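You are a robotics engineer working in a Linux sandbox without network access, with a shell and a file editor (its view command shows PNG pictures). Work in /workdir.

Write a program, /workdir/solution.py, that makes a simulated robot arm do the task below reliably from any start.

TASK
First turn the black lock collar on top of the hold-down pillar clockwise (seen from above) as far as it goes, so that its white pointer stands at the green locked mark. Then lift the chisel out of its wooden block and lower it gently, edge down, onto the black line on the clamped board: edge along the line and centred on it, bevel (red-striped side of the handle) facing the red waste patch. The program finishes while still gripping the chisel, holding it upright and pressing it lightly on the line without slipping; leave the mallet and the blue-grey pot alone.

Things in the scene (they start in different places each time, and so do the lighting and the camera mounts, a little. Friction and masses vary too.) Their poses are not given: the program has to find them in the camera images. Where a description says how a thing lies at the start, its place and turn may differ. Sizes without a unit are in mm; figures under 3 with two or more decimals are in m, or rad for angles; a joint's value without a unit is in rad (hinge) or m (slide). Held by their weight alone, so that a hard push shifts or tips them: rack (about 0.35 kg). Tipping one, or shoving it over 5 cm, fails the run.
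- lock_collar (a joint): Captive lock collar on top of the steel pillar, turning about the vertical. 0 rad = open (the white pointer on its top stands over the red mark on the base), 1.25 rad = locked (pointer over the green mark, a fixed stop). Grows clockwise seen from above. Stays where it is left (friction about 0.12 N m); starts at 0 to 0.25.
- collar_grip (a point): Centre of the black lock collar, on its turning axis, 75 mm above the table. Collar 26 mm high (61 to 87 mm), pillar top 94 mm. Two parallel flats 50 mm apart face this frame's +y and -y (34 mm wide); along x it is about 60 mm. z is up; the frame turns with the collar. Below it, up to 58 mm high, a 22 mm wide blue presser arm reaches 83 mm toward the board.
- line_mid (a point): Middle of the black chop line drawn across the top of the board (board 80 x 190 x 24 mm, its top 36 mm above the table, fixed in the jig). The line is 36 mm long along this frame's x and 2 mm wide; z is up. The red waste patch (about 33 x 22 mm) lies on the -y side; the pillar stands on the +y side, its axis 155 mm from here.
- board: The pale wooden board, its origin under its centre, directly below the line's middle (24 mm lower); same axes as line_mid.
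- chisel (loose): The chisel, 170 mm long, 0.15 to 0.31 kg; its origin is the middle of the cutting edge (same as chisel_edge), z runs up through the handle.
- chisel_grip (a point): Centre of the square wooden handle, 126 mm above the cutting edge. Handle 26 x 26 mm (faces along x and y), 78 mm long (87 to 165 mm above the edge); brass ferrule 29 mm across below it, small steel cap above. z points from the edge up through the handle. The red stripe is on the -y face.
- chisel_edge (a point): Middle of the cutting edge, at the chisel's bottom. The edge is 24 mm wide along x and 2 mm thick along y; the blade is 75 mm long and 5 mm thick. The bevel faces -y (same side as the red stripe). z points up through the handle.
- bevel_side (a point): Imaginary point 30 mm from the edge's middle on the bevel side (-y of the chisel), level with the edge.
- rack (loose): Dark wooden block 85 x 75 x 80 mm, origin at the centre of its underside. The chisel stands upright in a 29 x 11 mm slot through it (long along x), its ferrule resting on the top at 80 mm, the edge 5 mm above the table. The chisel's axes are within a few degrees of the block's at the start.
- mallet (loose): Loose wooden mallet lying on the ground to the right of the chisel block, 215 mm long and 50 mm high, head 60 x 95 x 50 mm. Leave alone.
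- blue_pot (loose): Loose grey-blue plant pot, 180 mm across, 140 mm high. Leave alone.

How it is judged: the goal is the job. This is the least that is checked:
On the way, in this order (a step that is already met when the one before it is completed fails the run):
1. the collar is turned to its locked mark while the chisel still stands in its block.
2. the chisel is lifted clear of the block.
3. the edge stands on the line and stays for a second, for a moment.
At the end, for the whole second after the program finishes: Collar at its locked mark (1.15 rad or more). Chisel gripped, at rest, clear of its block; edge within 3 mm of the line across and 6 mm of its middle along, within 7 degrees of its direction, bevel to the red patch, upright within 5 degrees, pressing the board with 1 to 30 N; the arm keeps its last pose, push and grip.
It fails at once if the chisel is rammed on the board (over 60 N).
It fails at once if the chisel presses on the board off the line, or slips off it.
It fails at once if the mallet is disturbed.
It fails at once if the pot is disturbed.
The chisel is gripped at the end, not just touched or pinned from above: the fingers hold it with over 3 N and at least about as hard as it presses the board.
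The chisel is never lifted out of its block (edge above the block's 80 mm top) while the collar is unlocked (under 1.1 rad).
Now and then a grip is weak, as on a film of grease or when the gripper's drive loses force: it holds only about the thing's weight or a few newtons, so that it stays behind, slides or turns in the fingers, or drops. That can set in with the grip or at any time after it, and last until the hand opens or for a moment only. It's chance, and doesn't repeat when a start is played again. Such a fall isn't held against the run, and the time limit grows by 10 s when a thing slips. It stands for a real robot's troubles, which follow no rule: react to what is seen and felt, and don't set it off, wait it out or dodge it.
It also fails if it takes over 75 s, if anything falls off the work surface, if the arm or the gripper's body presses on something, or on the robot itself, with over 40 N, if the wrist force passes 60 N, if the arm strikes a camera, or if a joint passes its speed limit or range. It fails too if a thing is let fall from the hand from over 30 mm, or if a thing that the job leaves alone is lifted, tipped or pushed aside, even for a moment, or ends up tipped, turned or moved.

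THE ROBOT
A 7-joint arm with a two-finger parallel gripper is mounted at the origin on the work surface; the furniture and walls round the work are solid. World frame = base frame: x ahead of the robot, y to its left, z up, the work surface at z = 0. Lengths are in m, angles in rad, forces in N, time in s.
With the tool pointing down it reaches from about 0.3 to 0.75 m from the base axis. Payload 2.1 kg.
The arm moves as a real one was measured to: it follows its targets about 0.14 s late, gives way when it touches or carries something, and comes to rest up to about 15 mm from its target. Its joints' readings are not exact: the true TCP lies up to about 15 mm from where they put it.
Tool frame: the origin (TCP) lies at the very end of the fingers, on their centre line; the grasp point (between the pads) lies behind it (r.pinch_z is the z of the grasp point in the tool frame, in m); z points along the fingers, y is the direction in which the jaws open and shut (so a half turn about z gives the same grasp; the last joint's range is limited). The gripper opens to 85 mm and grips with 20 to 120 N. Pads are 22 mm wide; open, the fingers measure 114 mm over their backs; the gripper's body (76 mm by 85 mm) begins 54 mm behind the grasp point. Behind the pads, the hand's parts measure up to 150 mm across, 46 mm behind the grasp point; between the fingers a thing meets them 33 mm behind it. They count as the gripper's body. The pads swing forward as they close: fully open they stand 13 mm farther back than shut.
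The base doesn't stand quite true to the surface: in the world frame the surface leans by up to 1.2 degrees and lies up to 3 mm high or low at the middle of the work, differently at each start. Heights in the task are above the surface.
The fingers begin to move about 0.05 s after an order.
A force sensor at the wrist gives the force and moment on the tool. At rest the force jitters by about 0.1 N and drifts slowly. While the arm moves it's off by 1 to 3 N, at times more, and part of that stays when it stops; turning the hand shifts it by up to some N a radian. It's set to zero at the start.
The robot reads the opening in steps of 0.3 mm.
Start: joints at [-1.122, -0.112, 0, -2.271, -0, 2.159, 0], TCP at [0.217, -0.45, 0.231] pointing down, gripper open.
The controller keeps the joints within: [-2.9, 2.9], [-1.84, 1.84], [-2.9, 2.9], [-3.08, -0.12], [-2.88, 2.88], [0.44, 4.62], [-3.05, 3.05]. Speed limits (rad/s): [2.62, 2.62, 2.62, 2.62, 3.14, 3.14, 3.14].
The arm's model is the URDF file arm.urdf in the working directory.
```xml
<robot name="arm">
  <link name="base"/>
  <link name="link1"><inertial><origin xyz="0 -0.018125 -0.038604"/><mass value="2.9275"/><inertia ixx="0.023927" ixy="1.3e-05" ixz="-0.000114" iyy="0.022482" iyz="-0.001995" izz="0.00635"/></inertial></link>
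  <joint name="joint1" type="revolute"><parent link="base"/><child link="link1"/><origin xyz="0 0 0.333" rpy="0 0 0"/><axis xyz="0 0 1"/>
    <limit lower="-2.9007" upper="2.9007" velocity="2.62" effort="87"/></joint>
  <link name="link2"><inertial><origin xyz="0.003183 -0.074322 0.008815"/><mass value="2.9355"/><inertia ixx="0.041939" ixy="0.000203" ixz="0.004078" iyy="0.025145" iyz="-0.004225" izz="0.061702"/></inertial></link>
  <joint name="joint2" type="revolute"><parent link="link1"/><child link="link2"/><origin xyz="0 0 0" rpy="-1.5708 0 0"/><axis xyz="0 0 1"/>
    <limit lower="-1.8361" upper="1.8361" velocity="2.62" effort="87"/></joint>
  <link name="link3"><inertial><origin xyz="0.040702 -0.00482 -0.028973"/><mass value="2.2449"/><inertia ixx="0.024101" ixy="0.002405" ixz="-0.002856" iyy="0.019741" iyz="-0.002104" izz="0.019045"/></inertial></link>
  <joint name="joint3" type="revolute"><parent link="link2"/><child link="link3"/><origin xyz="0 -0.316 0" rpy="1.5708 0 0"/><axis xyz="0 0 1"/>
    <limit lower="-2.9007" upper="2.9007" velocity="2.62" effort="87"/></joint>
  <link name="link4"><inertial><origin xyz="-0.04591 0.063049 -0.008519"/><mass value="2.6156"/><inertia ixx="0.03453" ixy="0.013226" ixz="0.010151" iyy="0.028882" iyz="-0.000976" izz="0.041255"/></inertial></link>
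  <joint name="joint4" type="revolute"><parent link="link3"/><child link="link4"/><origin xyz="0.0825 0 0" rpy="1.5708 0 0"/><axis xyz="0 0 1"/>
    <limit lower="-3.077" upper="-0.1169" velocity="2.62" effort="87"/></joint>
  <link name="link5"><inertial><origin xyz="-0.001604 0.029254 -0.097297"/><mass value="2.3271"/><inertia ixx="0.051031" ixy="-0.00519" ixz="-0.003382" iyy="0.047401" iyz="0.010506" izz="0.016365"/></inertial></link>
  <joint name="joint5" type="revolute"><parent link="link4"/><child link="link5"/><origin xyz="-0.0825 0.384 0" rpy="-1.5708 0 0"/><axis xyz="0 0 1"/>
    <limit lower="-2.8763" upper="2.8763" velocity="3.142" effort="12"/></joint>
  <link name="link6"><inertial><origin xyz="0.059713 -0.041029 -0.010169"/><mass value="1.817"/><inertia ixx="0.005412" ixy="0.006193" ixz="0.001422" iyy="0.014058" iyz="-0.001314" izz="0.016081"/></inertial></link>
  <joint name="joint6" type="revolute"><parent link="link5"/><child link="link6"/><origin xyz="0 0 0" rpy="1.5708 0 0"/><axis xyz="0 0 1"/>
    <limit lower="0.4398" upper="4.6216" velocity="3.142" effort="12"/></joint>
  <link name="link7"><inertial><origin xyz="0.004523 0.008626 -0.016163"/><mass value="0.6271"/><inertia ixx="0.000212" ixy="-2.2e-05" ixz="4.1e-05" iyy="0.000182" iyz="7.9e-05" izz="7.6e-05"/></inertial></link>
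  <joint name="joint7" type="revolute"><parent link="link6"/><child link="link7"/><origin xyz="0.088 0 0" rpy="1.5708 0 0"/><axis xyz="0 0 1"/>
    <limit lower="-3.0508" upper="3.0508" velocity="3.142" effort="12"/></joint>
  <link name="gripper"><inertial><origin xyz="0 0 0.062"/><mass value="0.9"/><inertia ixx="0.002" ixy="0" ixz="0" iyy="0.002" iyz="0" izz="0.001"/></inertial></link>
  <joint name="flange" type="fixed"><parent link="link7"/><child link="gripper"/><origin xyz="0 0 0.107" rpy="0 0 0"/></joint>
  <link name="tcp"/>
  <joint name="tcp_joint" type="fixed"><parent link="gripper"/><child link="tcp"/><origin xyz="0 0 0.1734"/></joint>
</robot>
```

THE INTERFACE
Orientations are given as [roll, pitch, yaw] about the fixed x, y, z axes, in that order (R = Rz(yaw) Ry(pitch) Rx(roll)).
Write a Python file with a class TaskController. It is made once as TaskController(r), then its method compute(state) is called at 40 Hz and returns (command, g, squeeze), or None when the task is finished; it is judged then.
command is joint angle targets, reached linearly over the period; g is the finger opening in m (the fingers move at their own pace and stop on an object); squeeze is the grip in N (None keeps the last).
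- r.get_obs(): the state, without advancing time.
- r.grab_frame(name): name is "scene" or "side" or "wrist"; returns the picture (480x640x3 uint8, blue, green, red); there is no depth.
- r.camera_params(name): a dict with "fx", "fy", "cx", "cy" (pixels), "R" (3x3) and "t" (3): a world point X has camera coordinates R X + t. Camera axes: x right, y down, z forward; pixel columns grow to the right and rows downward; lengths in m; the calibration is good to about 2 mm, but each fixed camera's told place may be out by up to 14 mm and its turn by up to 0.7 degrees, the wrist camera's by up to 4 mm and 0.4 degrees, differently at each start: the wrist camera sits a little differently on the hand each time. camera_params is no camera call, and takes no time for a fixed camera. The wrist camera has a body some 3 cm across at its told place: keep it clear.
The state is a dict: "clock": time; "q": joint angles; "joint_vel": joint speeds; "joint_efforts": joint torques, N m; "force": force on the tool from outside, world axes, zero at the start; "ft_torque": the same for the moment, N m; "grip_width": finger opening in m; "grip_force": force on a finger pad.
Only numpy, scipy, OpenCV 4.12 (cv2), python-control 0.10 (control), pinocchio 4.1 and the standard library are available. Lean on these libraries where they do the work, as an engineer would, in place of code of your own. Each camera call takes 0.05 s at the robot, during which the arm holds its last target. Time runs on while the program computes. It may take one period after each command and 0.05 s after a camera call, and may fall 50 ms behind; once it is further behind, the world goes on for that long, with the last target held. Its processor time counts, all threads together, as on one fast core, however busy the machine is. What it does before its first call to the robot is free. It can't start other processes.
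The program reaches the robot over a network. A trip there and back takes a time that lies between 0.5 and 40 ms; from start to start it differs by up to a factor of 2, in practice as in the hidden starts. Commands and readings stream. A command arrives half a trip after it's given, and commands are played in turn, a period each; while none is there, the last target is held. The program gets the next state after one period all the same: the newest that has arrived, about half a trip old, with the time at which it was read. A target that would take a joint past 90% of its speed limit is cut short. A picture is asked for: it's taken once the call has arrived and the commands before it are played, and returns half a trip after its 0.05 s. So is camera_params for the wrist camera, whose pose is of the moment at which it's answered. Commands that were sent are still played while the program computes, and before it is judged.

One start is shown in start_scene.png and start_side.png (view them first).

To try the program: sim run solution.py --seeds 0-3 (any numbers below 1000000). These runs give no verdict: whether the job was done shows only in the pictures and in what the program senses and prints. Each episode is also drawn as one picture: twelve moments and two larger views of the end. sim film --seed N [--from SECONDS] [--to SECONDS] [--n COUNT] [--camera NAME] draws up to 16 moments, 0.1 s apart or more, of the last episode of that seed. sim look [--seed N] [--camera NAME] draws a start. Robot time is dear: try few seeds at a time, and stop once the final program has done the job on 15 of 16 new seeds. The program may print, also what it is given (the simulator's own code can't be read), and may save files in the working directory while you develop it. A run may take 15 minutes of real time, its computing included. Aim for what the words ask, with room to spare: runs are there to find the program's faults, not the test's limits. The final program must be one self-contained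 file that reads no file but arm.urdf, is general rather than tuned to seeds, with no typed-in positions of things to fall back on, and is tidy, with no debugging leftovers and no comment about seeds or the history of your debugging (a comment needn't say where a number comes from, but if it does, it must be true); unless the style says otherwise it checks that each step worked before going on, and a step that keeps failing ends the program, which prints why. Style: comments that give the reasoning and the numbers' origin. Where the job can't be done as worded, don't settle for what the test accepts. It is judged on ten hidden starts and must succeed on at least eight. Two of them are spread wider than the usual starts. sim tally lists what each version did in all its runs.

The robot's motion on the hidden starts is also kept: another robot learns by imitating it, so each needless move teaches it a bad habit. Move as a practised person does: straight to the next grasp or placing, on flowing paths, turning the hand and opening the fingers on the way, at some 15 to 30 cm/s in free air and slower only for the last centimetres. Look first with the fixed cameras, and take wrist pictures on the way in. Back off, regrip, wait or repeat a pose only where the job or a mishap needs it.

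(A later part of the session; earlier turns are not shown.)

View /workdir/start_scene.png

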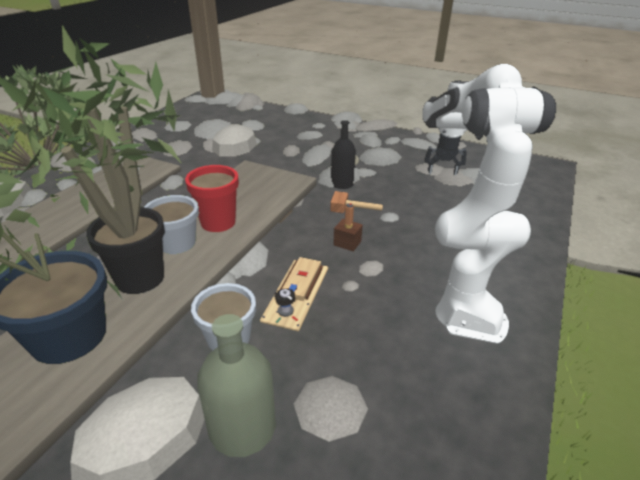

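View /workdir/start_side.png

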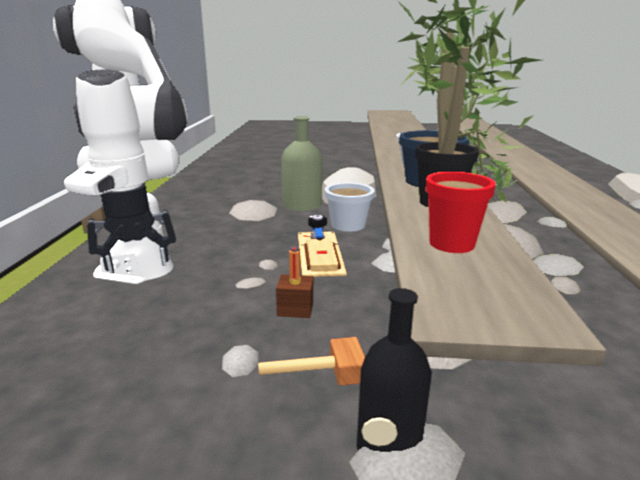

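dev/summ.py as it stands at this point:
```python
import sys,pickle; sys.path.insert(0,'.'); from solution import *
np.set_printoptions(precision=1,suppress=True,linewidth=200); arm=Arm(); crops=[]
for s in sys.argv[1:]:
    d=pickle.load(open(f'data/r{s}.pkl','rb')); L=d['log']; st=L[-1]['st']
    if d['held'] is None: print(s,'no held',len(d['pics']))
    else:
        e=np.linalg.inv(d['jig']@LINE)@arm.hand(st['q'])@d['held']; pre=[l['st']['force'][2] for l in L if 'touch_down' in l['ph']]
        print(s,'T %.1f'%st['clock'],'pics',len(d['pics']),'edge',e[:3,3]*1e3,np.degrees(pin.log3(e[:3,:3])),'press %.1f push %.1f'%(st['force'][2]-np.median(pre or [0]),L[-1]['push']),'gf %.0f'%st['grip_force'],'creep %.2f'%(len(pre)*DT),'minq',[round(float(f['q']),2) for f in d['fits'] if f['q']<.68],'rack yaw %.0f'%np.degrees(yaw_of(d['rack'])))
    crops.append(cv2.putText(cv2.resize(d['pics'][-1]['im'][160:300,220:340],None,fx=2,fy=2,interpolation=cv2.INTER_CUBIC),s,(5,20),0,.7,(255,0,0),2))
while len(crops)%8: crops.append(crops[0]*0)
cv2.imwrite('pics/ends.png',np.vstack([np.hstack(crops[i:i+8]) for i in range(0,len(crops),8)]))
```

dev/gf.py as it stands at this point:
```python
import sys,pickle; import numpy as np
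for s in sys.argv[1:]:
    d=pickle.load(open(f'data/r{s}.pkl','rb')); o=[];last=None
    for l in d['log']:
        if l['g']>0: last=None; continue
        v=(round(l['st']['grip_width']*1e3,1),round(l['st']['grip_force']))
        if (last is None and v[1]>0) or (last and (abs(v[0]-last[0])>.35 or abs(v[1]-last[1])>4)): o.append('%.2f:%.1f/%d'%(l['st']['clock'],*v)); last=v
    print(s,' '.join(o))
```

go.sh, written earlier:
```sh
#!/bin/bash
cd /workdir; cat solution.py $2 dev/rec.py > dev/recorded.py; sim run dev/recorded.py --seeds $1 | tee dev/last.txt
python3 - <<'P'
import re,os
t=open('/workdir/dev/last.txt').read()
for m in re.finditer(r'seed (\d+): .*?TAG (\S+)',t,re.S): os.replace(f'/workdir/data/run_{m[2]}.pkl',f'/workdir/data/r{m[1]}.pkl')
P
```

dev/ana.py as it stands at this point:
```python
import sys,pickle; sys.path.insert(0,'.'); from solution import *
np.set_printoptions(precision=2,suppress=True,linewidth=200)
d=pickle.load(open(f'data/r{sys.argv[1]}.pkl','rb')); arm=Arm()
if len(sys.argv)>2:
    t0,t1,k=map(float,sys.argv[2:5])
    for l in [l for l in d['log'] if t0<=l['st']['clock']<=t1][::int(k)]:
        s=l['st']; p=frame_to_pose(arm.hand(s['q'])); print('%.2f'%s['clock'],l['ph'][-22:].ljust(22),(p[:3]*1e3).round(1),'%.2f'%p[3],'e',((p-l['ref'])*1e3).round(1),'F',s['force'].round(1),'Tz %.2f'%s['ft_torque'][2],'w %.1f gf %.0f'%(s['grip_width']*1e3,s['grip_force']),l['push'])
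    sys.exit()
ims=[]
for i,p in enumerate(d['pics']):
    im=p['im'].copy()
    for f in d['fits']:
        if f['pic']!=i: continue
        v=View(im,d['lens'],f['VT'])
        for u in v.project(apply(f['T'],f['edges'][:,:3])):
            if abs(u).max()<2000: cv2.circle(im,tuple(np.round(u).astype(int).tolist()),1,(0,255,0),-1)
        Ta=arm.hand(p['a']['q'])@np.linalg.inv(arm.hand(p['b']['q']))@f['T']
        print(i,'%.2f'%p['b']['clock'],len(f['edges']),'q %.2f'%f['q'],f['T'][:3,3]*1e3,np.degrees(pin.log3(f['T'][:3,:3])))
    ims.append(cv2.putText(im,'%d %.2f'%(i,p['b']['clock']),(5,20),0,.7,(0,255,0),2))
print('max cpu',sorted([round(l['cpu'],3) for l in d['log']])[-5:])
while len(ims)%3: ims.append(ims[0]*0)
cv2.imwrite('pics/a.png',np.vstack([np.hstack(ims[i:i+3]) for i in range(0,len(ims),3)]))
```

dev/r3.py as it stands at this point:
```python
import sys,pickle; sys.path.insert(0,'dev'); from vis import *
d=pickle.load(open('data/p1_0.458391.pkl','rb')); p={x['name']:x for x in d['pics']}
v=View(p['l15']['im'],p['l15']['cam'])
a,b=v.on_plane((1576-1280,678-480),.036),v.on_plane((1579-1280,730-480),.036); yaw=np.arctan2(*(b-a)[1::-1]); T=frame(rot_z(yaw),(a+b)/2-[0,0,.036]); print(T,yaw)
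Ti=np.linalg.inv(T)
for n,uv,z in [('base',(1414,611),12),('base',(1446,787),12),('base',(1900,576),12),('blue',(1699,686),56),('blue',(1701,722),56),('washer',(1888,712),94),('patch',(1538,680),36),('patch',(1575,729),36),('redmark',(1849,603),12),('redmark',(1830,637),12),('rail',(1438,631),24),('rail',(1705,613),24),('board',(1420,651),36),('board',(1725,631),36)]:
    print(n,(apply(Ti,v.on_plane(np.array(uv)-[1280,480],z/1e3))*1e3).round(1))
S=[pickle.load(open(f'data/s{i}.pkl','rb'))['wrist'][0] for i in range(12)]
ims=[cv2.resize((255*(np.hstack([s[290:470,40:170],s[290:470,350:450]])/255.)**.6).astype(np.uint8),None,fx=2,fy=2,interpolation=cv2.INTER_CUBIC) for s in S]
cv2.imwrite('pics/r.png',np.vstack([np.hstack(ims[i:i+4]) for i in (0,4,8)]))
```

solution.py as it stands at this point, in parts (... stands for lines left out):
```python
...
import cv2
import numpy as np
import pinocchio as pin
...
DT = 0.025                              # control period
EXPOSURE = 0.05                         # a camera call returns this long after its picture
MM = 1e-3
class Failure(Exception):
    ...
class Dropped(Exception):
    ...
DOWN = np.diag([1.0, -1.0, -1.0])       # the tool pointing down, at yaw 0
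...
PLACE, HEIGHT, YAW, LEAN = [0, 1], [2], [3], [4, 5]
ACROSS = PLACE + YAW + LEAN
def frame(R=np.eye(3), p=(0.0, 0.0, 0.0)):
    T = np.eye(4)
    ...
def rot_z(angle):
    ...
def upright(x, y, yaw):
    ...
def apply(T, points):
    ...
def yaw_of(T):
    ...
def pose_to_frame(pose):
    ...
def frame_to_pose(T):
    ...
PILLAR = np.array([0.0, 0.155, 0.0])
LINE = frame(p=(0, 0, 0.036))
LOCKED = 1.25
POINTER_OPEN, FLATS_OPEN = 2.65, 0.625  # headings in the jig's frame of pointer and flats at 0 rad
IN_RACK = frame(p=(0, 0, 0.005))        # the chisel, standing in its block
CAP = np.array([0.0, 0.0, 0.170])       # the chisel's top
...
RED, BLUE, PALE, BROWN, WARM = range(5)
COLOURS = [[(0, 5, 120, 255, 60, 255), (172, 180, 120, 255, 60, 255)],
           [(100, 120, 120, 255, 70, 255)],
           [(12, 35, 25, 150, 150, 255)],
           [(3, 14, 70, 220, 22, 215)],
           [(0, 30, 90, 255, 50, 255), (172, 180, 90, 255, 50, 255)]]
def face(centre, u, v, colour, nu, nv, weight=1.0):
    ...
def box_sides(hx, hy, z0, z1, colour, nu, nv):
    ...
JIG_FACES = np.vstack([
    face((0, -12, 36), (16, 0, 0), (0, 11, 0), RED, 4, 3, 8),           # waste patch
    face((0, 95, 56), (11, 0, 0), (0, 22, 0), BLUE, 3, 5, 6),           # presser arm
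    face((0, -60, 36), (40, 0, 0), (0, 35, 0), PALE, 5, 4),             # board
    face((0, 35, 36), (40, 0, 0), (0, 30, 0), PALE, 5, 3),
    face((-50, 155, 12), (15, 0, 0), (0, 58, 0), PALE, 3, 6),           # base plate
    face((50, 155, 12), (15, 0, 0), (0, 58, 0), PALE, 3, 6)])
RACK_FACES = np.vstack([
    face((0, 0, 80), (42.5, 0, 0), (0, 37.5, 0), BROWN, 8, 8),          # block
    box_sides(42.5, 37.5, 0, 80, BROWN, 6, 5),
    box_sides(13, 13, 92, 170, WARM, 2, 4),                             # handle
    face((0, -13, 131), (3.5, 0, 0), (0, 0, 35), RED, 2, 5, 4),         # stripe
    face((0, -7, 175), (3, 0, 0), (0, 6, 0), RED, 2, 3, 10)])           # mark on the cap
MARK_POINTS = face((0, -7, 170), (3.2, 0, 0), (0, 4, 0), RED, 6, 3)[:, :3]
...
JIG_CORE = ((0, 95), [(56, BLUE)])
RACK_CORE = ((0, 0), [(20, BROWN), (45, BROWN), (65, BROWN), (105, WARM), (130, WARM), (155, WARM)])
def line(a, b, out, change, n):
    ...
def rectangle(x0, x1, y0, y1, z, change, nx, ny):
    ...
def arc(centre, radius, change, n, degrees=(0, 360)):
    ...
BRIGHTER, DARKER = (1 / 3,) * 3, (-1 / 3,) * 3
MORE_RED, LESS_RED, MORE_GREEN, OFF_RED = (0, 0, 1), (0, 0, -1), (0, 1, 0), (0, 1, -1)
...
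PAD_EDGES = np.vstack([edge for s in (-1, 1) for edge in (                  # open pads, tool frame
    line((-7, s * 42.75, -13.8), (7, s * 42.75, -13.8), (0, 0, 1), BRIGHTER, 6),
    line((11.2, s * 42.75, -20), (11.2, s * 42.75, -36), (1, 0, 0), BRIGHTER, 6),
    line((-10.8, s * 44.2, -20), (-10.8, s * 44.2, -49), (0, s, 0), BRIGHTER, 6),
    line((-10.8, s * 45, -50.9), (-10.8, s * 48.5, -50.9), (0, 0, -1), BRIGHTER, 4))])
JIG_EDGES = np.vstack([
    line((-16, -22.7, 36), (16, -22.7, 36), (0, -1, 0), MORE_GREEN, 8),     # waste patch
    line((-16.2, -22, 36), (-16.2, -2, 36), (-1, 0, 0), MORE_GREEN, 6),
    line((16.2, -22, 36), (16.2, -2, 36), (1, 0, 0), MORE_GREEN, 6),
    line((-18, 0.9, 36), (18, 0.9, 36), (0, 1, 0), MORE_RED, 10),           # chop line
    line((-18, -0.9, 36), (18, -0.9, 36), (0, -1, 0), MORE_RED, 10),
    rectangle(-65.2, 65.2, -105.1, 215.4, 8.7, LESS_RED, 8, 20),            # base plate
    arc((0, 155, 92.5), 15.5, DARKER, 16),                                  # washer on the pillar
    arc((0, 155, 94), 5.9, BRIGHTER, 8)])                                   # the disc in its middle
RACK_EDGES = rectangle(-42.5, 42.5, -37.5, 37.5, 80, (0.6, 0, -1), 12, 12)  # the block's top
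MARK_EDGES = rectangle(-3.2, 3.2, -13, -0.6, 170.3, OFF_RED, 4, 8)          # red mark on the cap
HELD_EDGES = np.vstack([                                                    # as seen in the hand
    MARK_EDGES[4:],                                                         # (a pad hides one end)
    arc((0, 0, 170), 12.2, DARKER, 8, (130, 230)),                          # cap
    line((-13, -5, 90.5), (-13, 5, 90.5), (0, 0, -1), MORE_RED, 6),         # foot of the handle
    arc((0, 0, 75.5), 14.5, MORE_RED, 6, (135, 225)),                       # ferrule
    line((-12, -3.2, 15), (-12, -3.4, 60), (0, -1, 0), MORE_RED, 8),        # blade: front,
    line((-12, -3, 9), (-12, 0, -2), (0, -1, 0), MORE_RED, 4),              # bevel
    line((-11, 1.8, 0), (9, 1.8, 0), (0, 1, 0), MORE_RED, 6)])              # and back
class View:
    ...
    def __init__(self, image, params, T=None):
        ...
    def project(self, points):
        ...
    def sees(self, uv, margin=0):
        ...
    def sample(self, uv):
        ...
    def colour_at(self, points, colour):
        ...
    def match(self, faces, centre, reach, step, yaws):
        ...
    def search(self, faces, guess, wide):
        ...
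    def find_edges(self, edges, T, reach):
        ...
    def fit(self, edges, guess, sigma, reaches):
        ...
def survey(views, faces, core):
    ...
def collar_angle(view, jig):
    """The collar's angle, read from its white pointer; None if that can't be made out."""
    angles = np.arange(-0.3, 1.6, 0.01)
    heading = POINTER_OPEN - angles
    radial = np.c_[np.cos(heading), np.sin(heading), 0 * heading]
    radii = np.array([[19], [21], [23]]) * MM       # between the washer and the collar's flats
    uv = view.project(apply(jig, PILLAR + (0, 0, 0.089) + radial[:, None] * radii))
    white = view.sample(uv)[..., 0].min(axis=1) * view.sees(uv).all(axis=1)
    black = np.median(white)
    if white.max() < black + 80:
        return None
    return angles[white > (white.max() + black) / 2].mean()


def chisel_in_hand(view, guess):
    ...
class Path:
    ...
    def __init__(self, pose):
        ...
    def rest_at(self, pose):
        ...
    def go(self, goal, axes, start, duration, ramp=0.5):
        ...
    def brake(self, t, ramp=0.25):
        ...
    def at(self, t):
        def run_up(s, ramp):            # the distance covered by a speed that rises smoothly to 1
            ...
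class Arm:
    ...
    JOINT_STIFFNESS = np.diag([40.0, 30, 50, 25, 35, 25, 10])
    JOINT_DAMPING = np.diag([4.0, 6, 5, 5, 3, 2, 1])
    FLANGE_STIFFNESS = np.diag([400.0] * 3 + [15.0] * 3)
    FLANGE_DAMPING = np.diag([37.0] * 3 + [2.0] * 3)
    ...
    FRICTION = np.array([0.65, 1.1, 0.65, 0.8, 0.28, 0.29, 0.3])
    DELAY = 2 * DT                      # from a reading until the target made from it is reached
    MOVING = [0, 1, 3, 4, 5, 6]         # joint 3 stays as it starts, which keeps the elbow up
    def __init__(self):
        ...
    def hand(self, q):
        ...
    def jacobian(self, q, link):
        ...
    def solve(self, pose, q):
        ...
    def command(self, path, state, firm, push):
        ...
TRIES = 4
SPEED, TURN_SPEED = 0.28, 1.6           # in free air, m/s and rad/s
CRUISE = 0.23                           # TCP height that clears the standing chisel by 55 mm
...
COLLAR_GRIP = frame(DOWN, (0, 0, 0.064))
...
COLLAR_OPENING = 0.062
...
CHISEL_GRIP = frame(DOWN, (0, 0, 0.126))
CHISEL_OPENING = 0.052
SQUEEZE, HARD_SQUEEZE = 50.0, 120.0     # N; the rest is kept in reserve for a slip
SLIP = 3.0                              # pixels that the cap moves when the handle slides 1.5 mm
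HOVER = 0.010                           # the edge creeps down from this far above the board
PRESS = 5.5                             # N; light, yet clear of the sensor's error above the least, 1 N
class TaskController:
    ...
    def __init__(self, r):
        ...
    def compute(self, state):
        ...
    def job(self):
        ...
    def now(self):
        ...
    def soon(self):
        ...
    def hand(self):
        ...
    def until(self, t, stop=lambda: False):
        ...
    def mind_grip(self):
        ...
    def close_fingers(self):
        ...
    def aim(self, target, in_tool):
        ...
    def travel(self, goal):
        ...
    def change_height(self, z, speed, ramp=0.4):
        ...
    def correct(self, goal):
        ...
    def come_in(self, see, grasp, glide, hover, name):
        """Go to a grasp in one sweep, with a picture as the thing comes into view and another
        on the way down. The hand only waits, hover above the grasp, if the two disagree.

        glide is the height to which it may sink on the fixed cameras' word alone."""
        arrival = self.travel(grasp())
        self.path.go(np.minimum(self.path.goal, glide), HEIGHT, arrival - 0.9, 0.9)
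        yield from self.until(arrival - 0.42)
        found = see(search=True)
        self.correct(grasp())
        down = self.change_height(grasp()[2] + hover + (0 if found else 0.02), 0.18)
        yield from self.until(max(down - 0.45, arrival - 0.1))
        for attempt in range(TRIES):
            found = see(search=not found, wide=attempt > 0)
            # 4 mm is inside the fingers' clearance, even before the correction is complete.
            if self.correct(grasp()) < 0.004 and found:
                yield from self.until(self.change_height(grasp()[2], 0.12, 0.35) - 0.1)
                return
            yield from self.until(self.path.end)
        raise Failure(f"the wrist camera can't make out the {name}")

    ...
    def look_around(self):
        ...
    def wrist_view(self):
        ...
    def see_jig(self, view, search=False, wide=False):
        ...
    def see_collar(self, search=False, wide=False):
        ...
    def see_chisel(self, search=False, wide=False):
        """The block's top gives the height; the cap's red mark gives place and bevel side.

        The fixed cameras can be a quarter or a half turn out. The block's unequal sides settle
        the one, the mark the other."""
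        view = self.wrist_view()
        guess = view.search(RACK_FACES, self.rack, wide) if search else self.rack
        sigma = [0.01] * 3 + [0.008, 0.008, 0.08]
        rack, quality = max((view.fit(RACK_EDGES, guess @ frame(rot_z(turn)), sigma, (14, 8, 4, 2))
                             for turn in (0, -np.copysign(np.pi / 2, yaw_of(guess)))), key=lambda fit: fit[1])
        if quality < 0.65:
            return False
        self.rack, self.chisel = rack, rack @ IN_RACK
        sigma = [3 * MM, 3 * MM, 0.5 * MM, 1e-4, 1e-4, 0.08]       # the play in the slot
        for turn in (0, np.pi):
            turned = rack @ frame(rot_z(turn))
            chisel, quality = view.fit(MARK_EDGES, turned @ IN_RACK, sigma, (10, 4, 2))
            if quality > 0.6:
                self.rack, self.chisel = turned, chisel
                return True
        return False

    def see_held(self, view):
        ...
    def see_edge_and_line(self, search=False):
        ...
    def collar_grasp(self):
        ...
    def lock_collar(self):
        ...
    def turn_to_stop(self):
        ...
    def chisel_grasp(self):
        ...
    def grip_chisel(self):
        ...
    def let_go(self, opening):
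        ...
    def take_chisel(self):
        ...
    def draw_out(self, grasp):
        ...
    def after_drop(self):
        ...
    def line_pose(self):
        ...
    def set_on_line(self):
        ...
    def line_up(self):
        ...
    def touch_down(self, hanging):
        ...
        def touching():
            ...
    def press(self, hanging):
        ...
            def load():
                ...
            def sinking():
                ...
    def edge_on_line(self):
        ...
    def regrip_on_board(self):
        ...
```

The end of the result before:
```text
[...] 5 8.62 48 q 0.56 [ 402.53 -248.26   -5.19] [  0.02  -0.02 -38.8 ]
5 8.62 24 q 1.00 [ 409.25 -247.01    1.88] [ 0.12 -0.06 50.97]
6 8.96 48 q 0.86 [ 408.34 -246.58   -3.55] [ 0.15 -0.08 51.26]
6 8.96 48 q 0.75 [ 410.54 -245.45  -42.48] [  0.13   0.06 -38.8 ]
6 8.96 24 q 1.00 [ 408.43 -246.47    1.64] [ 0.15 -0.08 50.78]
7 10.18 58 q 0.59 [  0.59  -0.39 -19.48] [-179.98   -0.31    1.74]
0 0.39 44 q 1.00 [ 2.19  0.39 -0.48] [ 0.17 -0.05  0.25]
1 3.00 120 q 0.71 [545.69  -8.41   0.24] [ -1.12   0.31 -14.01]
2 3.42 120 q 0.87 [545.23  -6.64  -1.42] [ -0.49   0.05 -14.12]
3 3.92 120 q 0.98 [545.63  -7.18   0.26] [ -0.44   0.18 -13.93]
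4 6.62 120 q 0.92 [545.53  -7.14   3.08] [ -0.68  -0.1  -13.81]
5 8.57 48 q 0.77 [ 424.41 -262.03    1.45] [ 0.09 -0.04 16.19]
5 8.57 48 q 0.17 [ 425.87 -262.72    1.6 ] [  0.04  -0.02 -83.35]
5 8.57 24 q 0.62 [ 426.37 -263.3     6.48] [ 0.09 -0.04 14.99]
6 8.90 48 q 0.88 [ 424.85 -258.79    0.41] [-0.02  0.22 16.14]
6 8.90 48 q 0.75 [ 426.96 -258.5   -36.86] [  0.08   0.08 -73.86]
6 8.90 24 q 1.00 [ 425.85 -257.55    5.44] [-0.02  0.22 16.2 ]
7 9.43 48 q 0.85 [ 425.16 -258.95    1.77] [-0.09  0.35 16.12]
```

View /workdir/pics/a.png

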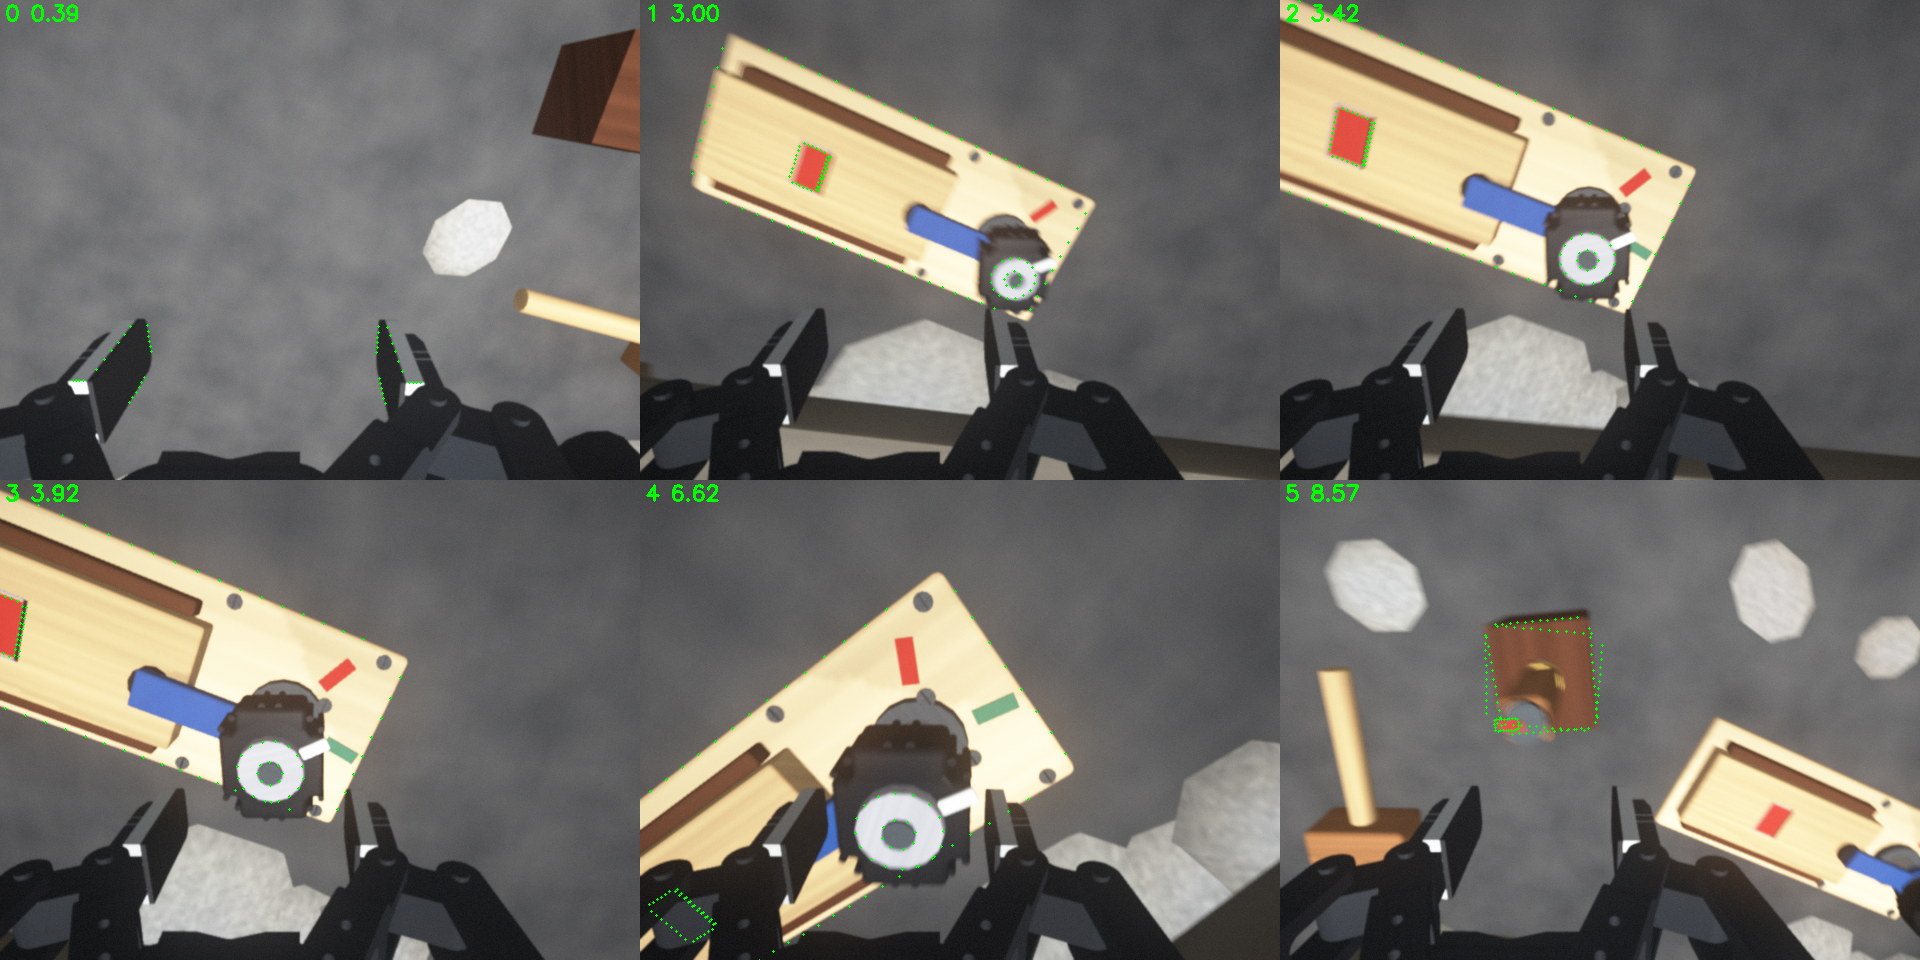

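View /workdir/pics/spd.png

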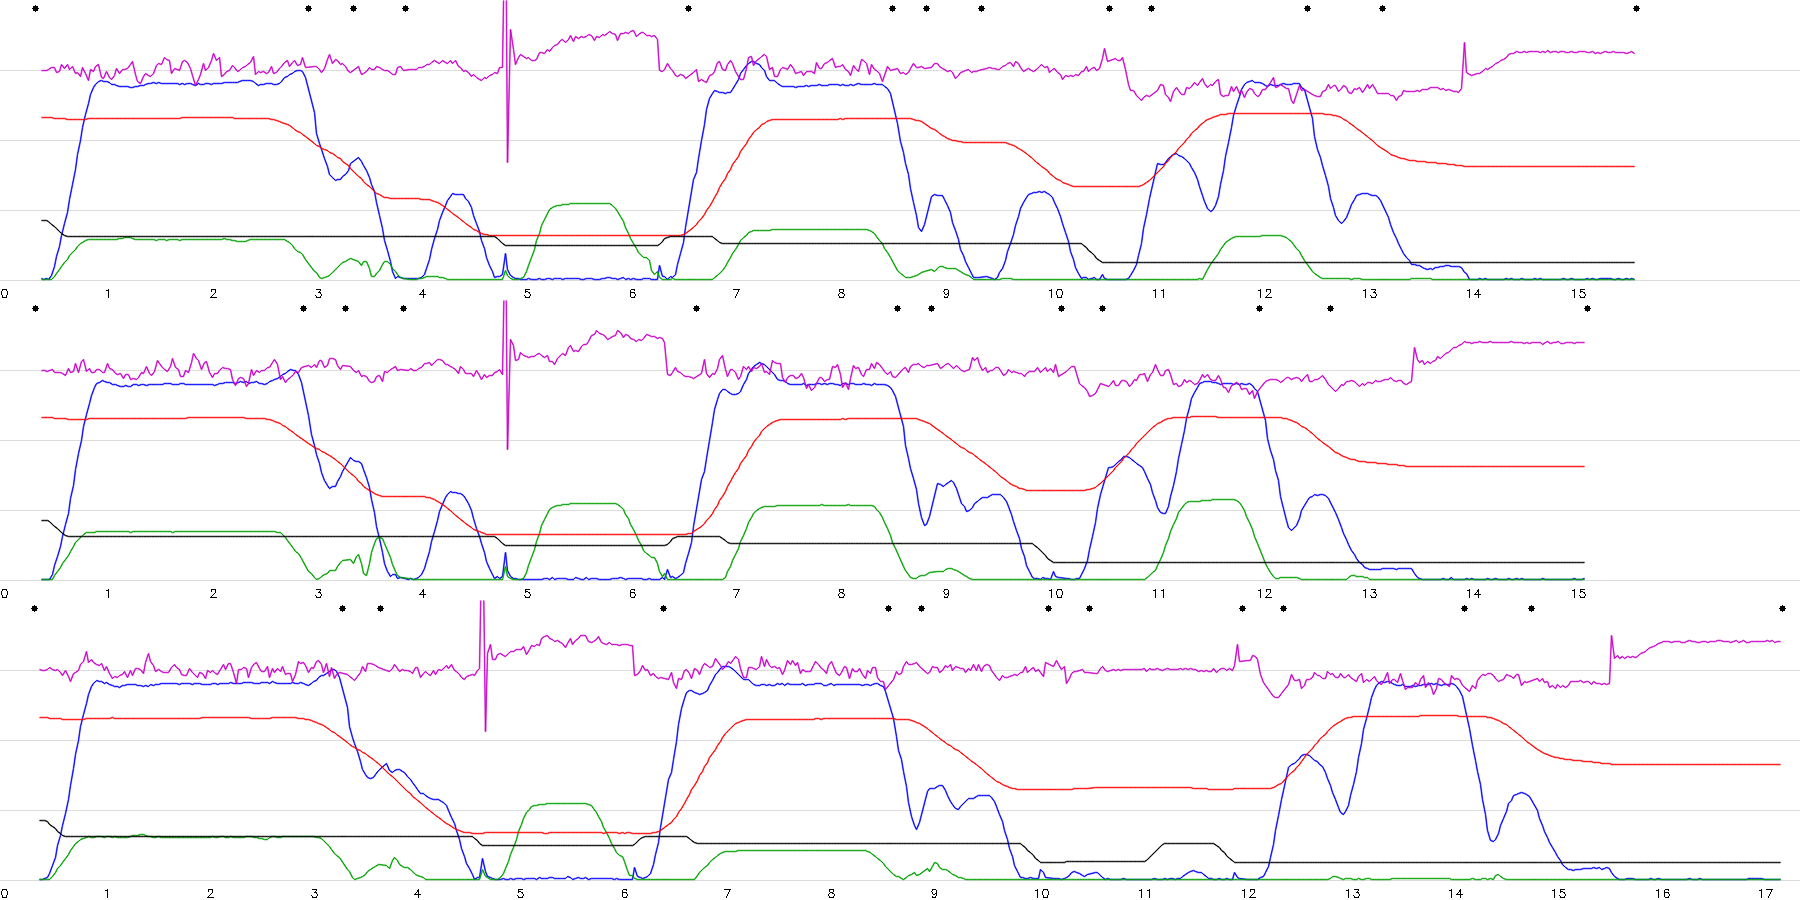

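```bash
cd /workdir; cat > dev/t4.py <<'E'
import sys,pickle; sys.path.insert(0,'.'); from solution import *
arm=Arm()
for s in sys.argv[1:]:
    d=pickle.load(open(f'data/r{s}.pkl','rb')); o=[]
    for f in [f for f in d['fits'] if len(f['edges'])==120]:
        p=d['pics'][f['pic']]; v=View(p['im'],d['lens'],f['VT']); a=collar_angle(v,f['T']); hand=np.linalg.inv(f['VT'])@d['mount']; half=p['b']['grip_width']/2
        left,right,tips,palm=v.project(apply(hand,np.array([[0,half,-.01],[0,-half,-.01],[-.011,0,0],[0,0,-.05]]))); v.hidden=[(-np.inf,left[0],tips[1]),(right[0],np.inf,tips[1]),(-np.inf,np.inf,palm[1])]; b=collar_angle(v,f['T'])
        o.append('%s/%s(q%.2f)'%tuple(['None' if x is None else '%.3f'%x for x in (a,b)]+[f['q']]))
    print(s,*o[:5])
E
python3 dev/t4.py $(seq 100 107) 3 5 6 8 9
```

```text
100 0.305/0.305(q0.71) 0.240/0.240(q0.87) 0.235/0.235(q0.98) 1.240/1.240(q0.92) 1.255/1.255(q0.64)
101 0.070/0.070(q0.94) 0.070/0.070(q0.98) 1.235/1.235(q0.94) 1.260/1.260(q0.95) 1.245/1.245(q0.92)
102 0.160/-0.005(q0.95) 0.165/0.170(q0.98) 0.165/0.165(q0.96) 1.240/1.240(q0.91) 1.250/1.250(q0.93)
103 0.210/0.210(q0.94) 0.215/0.215(q0.97) 1.235/1.235(q0.90) 1.250/1.250(q0.94) 1.250/1.250(q0.92)
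104 0.085/0.085(q0.94) 0.090/0.090(q0.98) 1.235/1.235(q0.94) 1.260/1.260(q0.96) 1.250/1.250(q0.92)
105 0.100/0.100(q0.94) 0.090/0.090(q0.98) 1.230/1.230(q0.92) 1.260/1.260(q0.93) 1.255/1.255(q0.92)
106 0.220/0.225(q0.91) 0.235/0.235(q0.95) 1.235/1.235(q0.90) 1.250/1.250(q0.92) 1.250/1.250(q0.91)
107 0.120/0.120(q0.94) 0.125/0.125(q0.99) 1.235/1.235(q0.92) 1.255/1.255(q0.93) 1.245/1.245(q0.92)
3 0.025/0.025(q0.94) 0.020/0.020(q0.98) 1.235/1.235(q0.92) 1.255/1.255(q0.93) 1.250/1.250(q0.92)
5 0.010/0.010(q0.96) 0.015/0.015(q0.99) 1.235/1.235(q0.90) 1.255/1.255(q0.94) 1.255/1.255(q0.94)
6 0.250/0.250(q0.96) 0.245/0.245(q0.98) 1.235/1.235(q0.92) 1.255/1.255(q0.93) 1.250/1.250(q0.92)
8 0.225/0.225(q0.94) 0.220/0.220(q0.97) 1.235/1.235(q0.90) 1.250/1.250(q0.94) 1.250/1.250(q0.94)
9 0.180/0.180(q0.93) 0.175/0.175(q0.98) 1.235/1.235(q0.92) 1.255/1.255(q0.94) 1.255/1.255(q0.92)
```

```bash
cd /workdir; python3 - <<'E'
s=open('solution.py').read()
def rep(a,b):
    global s
    assert s.count(a)==1,(s.count(a),a); s=s.replace(a,b)
rep('''    white = view.sample(uv)[..., 0].min(axis=1) * view.sees(uv).all(axis=1)
    black = np.median(white)
    if white.max() < black + 80:
        return None
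    return angles[white > (white.max() + black) / 2].mean()
''','''    white = view.sample(uv)[..., 0].min(axis=1)
    black = np.median(white)
    angle = angles[white >= (white.max() + black) / 2].mean()
    in_sight = view.sees(uv[np.abs(angles - angle) < 0.2]).all()    # a finger may hide part of it
    return angle if in_sight and white.max() > black + 80 else None
''')
rep('''            # 4 mm is inside the fingers' clearance, even before the correction is complete.
            if self.correct(grasp()) < 0.004 and found:''','''            # A correction under 8 mm is all but over when the fingertips get down to the thing.
            if self.correct(grasp()) < 0.008 and found:''')
rep('''        rack, quality = max((view.fit(RACK_EDGES, guess @ frame(rot_z(turn)), sigma, (14, 8, 4, 2))
                             for turn in (0, -np.copysign(np.pi / 2, yaw_of(guess)))), key=lambda fit: fit[1])
''','''        fits = [view.fit(RACK_EDGES, guess @ frame(rot_z(turn)), sigma, (14, 8, 4, 2))
                for turn in (0, -np.copysign(np.pi / 2, yaw_of(guess)))]
        # A quarter turn out, three sides still fit, but only some 35 mm off the table's height.
        rack, quality = max(fits, key=lambda fit: fit[1] - 5 * abs(fit[0][2, 3]))
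''')
open('solution.py','w').write(s)
E
python3 dev/t4.py $(seq 100 107) 3 5 6 8 9; md5sum solution.py; dev/go.sh 200-207 | grep -v -e TAG -e drawn -e printed | sed 's/(forces.*limit)//'; S=$(seq 200 207); python3 dev/summ.py $S; python3 dev/gf.py $S; python3 dev/t4.py $S
```

View /workdir/pics/ends.png

```text
100 0.305/0.305(q0.71) 0.240/0.240(q0.87) 0.235/0.235(q0.98) 1.240/1.240(q0.92) 1.255/1.255(q0.64)
101 0.070/0.070(q0.94) 0.070/0.070(q0.98) 1.235/1.235(q0.94) 1.260/1.260(q0.95) 1.245/1.245(q0.92)
102 0.160/None(q0.95) 0.170/0.170(q0.98) 0.165/0.165(q0.96) 1.240/1.240(q0.91) 1.250/1.250(q0.93)
103 0.210/0.210(q0.94) 0.215/0.215(q0.97) 1.235/1.235(q0.90) 1.250/1.250(q0.94) 1.250/1.250(q0.92)
104 0.085/0.085(q0.94) 0.090/0.090(q0.98) 1.235/1.235(q0.94) 1.260/1.260(q0.96) 1.250/1.250(q0.92)
105 0.100/0.100(q0.94) 0.090/0.090(q0.98) 1.230/1.230(q0.92) 1.260/1.260(q0.93) 1.255/1.255(q0.92)
106 0.220/0.220(q0.91) 0.235/0.235(q0.95) 1.235/1.235(q0.90) 1.250/1.250(q0.92) 1.250/1.250(q0.91)
107 0.120/0.120(q0.94) 0.125/0.125(q0.99) 1.235/1.235(q0.92) 1.255/1.255(q0.93) 1.245/1.245(q0.92)
3 0.025/0.025(q0.94) 0.020/0.020(q0.98) 1.235/1.235(q0.92) 1.255/1.255(q0.93) 1.250/1.250(q0.92)
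5 0.010/0.010(q0.96) 0.015/0.015(q0.99) 1.235/1.235(q0.90) 1.255/1.255(q0.94) 1.250/1.250(q0.94)
6 0.250/0.250(q0.96) 0.245/0.245(q0.98) 1.235/1.235(q0.92) 1.255/1.255(q0.93) 1.250/1.250(q0.92)
8 0.225/0.225(q0.94) 0.220/0.220(q0.97) 1.235/1.235(q0.90) 1.250/1.250(q0.94) 1.250/1.250(q0.94)
9 0.180/0.180(q0.93) 0.175/0.175(q0.98) 1.235/1.235(q0.92) 1.255/1.255(q0.94) 1.255/1.255(q0.92)
3ba9db1f67c525f424106d95f320d333  solution.py
seed 200: ran (18.67 s, 0.23 s of it while the program computed)
  peaks : {'wrist_N': 10.04, 'joint_speed': 0.35}
    Done: the collar is locked and the chisel stands on the line.
seed 201: ran (15.82 s, 0.23 s of it while the program computed)
  peaks : {'wrist_N': 13.97, 'joint_speed': 0.47}
    Done: the collar is locked and the chisel stands on the line.
seed 202: ran (16.17 s, 0.28 s of it while the program computed)
  peaks : {'wrist_N': 14.41, 'joint_speed': 0.35}
    Done: the collar is locked and the chisel stands on the line.
seed 203: ran (15.9 s, 0.23 s of it while the program computed)
  peaks : {'wrist_N': 13.32, 'joint_speed': 0.47}
    Done: the collar is locked and the chisel stands on the line.
seed 204: ran (17.65 s, 0.26 s of it while the program computed)
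  peaks : {'wrist_N': 11.15, 'joint_speed': 0.41}
    Done: the collar is locked and the chisel stands on the line.
seed 205: ran (11.58 s, 0.39 s of it while the program computed)
  peaks : {'wrist_N': 15.26, 'joint_speed': 0.35}
    Stopped: the wrist camera can't make out the chisel
seed 206: ran (17.5 s, 0.23 s of it while the program computed)
  peaks : {'wrist_N': 10.53, 'joint_speed': 0.35}
    Done: the collar is locked and the chisel stands on the line.
seed 207: ran (15.68 s, 0.24 s of it while the program computed)
  peaks : {'wrist_N': 14.41, 'joint_speed': 0.38}
    Done: the collar is locked and the chisel stands on the line.
8 run
200 T 17.3 pics 11 edge [0.7 0.5 0.3] [-0.  -0.1  0. ] press 6.0 push 5.5 gf 50 creep 0.83 minq [0.56, 0.59, 0.62] rack yaw -38
201 T 14.4 pics 11 edge [ 0.7 -0.9  0.2] [-0.8 -0.1  0. ] press 5.9 push 6.0 gf 50 creep 0.73 minq [0.25, 0.59, 0.59] rack yaw 46
202 T 14.8 pics 11 edge [ 0.7 -0.1  0.8] [-0.5 -0.   0.1] press 5.5 push 5.5 gf 50 creep 0.73 minq [0.52, 0.59, 0.59] rack yaw -8
203 T 14.5 pics 11 edge [ 0.6 -0.2  0.8] [ 0.2  0.2 -0.1] press 6.0 push 5.5 gf 50 creep 0.75 minq [0.23, 0.59, 0.59] rack yaw 30
204 T 16.3 pics 11 edge [ 1.  -1.   0.5] [0.1 0.1 0.2] press 5.7 push 5.5 gf 50 creep 0.75 minq [0.52, 0.59, 0.59] rack yaw 47
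205 no held 9
206 T 16.1 pics 11 edge [0.7 0.1 0.4] [-0.3  0.3  0. ] press 5.5 push 5.5 gf 50 creep 0.83 minq [0.5, 0.59, 0.59] rack yaw 2
207 T 14.3 pics 11 edge [ 0.8 -0.6  0.5] [ 0.3 -0.  -0.1] press 5.9 push 5.8 gf 50 creep 0.75 minq [0.59, 0.59] rack yaw 11
200 4.94:49.2/46 4.97:49.0/56 11.12:25.6/49
201 4.32:52.5/4 4.34:49.2/42 4.37:49.0/59 9.39:25.6/49
202 4.44:52.5/11 4.47:49.2/42 4.49:49.0/59 9.64:25.6/49
203 4.37:52.5/12 4.39:49.2/42 4.42:49.0/59 9.54:25.6/49
204 4.89:49.2/44 4.92:49.0/58 10.72:25.6/49
205 4.17:52.5/1 4.20:49.2/43 4.22:49.0/59
206 4.77:49.2/45 4.79:49.0/57 10.42:25.6/49
207 4.53:52.5/9 4.55:49.2/42 4.58:49.0/57 9.43:27.5/1 9.45:25.6/50
200 0.100/0.100(q0.76) 0.140/0.140(q0.98) 1.240/1.240(q0.90) 1.285/1.285(q0.81) 1.250/1.250(q0.92)
201 0.165/0.165(q0.95) 0.170/0.170(q0.97) 1.235/1.235(q0.92) 1.255/1.255(q0.93) 1.250/1.250(q0.92)
202 0.070/0.070(q0.94) 0.075/0.075(q0.99) 1.235/1.235(q0.92) 1.250/1.250(q0.93) 1.245/1.245(q0.92)
203 0.065/0.065(q0.91) 0.075/0.075(q0.96) 1.235/1.235(q0.89) 1.250/1.250(q0.91) 1.250/1.250(q0.91)
204 -0.005/-0.005(q0.91) 0.000/0.000(q0.94) 1.230/1.230(q0.90) 1.250/1.250(q0.95) 1.250/1.250(q0.91)
205 0.090/0.090(q0.89) 0.095/0.095(q0.94) 1.230/1.230(q0.90)
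206 0.220/0.220(q0.79) 0.220/0.220(q0.98) 1.235/1.235(q0.91) 1.260/1.260(q0.88) 1.250/1.250(q0.92)
207 0.200/None(q0.93) 0.195/0.195(q0.97) 1.235/1.235(q0.90) 1.260/1.260(q0.92) 1.250/1.250(q0.92)
```

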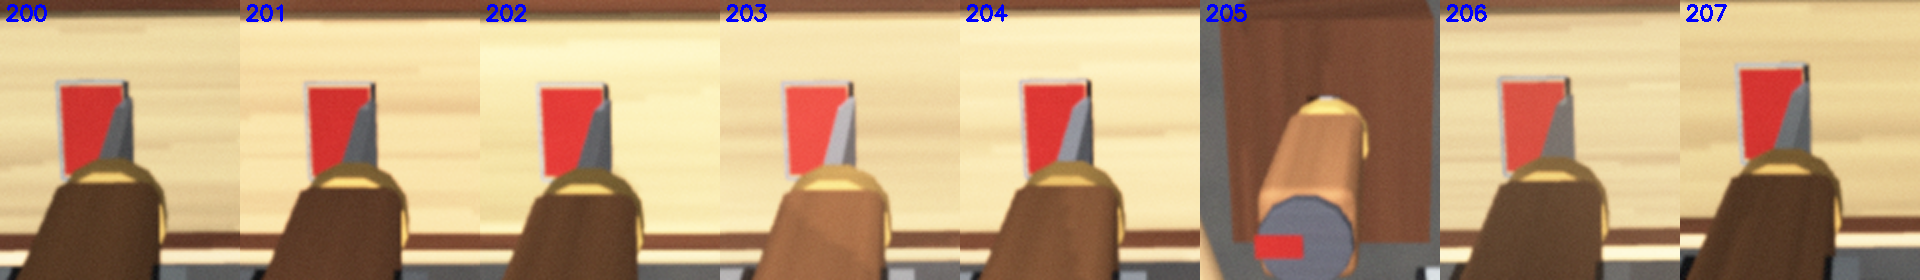

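```bash
cd /workdir; python3 dev/ana.py 205 | sed -n 5,22p; python3 - <<'E'
import pickle,cv2,numpy as np
d=pickle.load(open('data/r205.pkl','rb')); a=cv2.imread('pics/a.png')
cv2.imwrite('pics/r.png',np.hstack([cv2.resize(x,None,fx=2,fy=2) for x in (d['pics'][4]['im'][60:360,100:400],d['pics'][5]['im'][60:360,140:440],a[540:840,1280+140:1280+440])]))
E
```

View /workdir/pics/r.png

```text
4 8.00 48 q 0.58 [ 515.12 -332.03    1.63] [  0.06  -0.11 -16.71]
4 8.00 48 q 0.54 [ 533.93 -346.93  -37.57] [ 0.07 -0.13 73.31]
5 8.32 48 q 0.73 [ 507.36 -329.63    0.11] [ -0.02  -0.06 -16.7 ]
5 8.32 48 q 0.67 [ 534.36 -340.8   -37.94] [-0.03  0.07 73.44]
5 8.32 24 q 0.17 [ 505.87 -334.48    5.14] [ -0.02  -0.06 -16.03]
5 8.32 24 q 0.21 [ 505.01 -328.95    5.08] [ -0.09   0.03 166.26]
6 8.93 48 q 0.75 [ 506.33 -329.07    0.21] [ -0.01  -0.18 -16.66]
6 8.93 48 q 0.65 [ 514.41 -334.14  -36.44] [ 0.03 -0.05 73.23]
6 8.93 24 q 0.25 [ 503.49 -333.45    5.22] [ -0.01  -0.18 -16.48]
6 8.93 24 q 0.21 [ 504.77 -328.76    5.19] [ -0.26   0.02 164.54]
7 9.42 48 q 0.71 [ 505.95 -328.92    0.38] [  0.02  -0.15 -16.66]
7 9.42 48 q 0.65 [ 514.52 -334.21  -36.66] [ 0.07  0.01 73.34]
7 9.42 24 q 0.25 [ 503.92 -333.39    5.4 ] [  0.02  -0.15 -17.8 ]
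7 9.42 24 q 0.21 [ 505.14 -328.63    5.37] [ -0.22  -0.03 164.81]
8 9.88 48 q 0.73 [ 505.83 -328.83    0.52] [  0.03  -0.15 -16.63]
8 9.88 48 q 0.62 [ 514.71 -334.2   -36.66] [-0.01 -0.05 73.28]
8 9.88 24 q 0.25 [ 503.63 -333.2     5.55] [  0.03  -0.15 -18.  ]
8 9.88 24 q 0.21 [ 505.06 -328.63    5.51] [ -0.22  -0.04 164.58]
```

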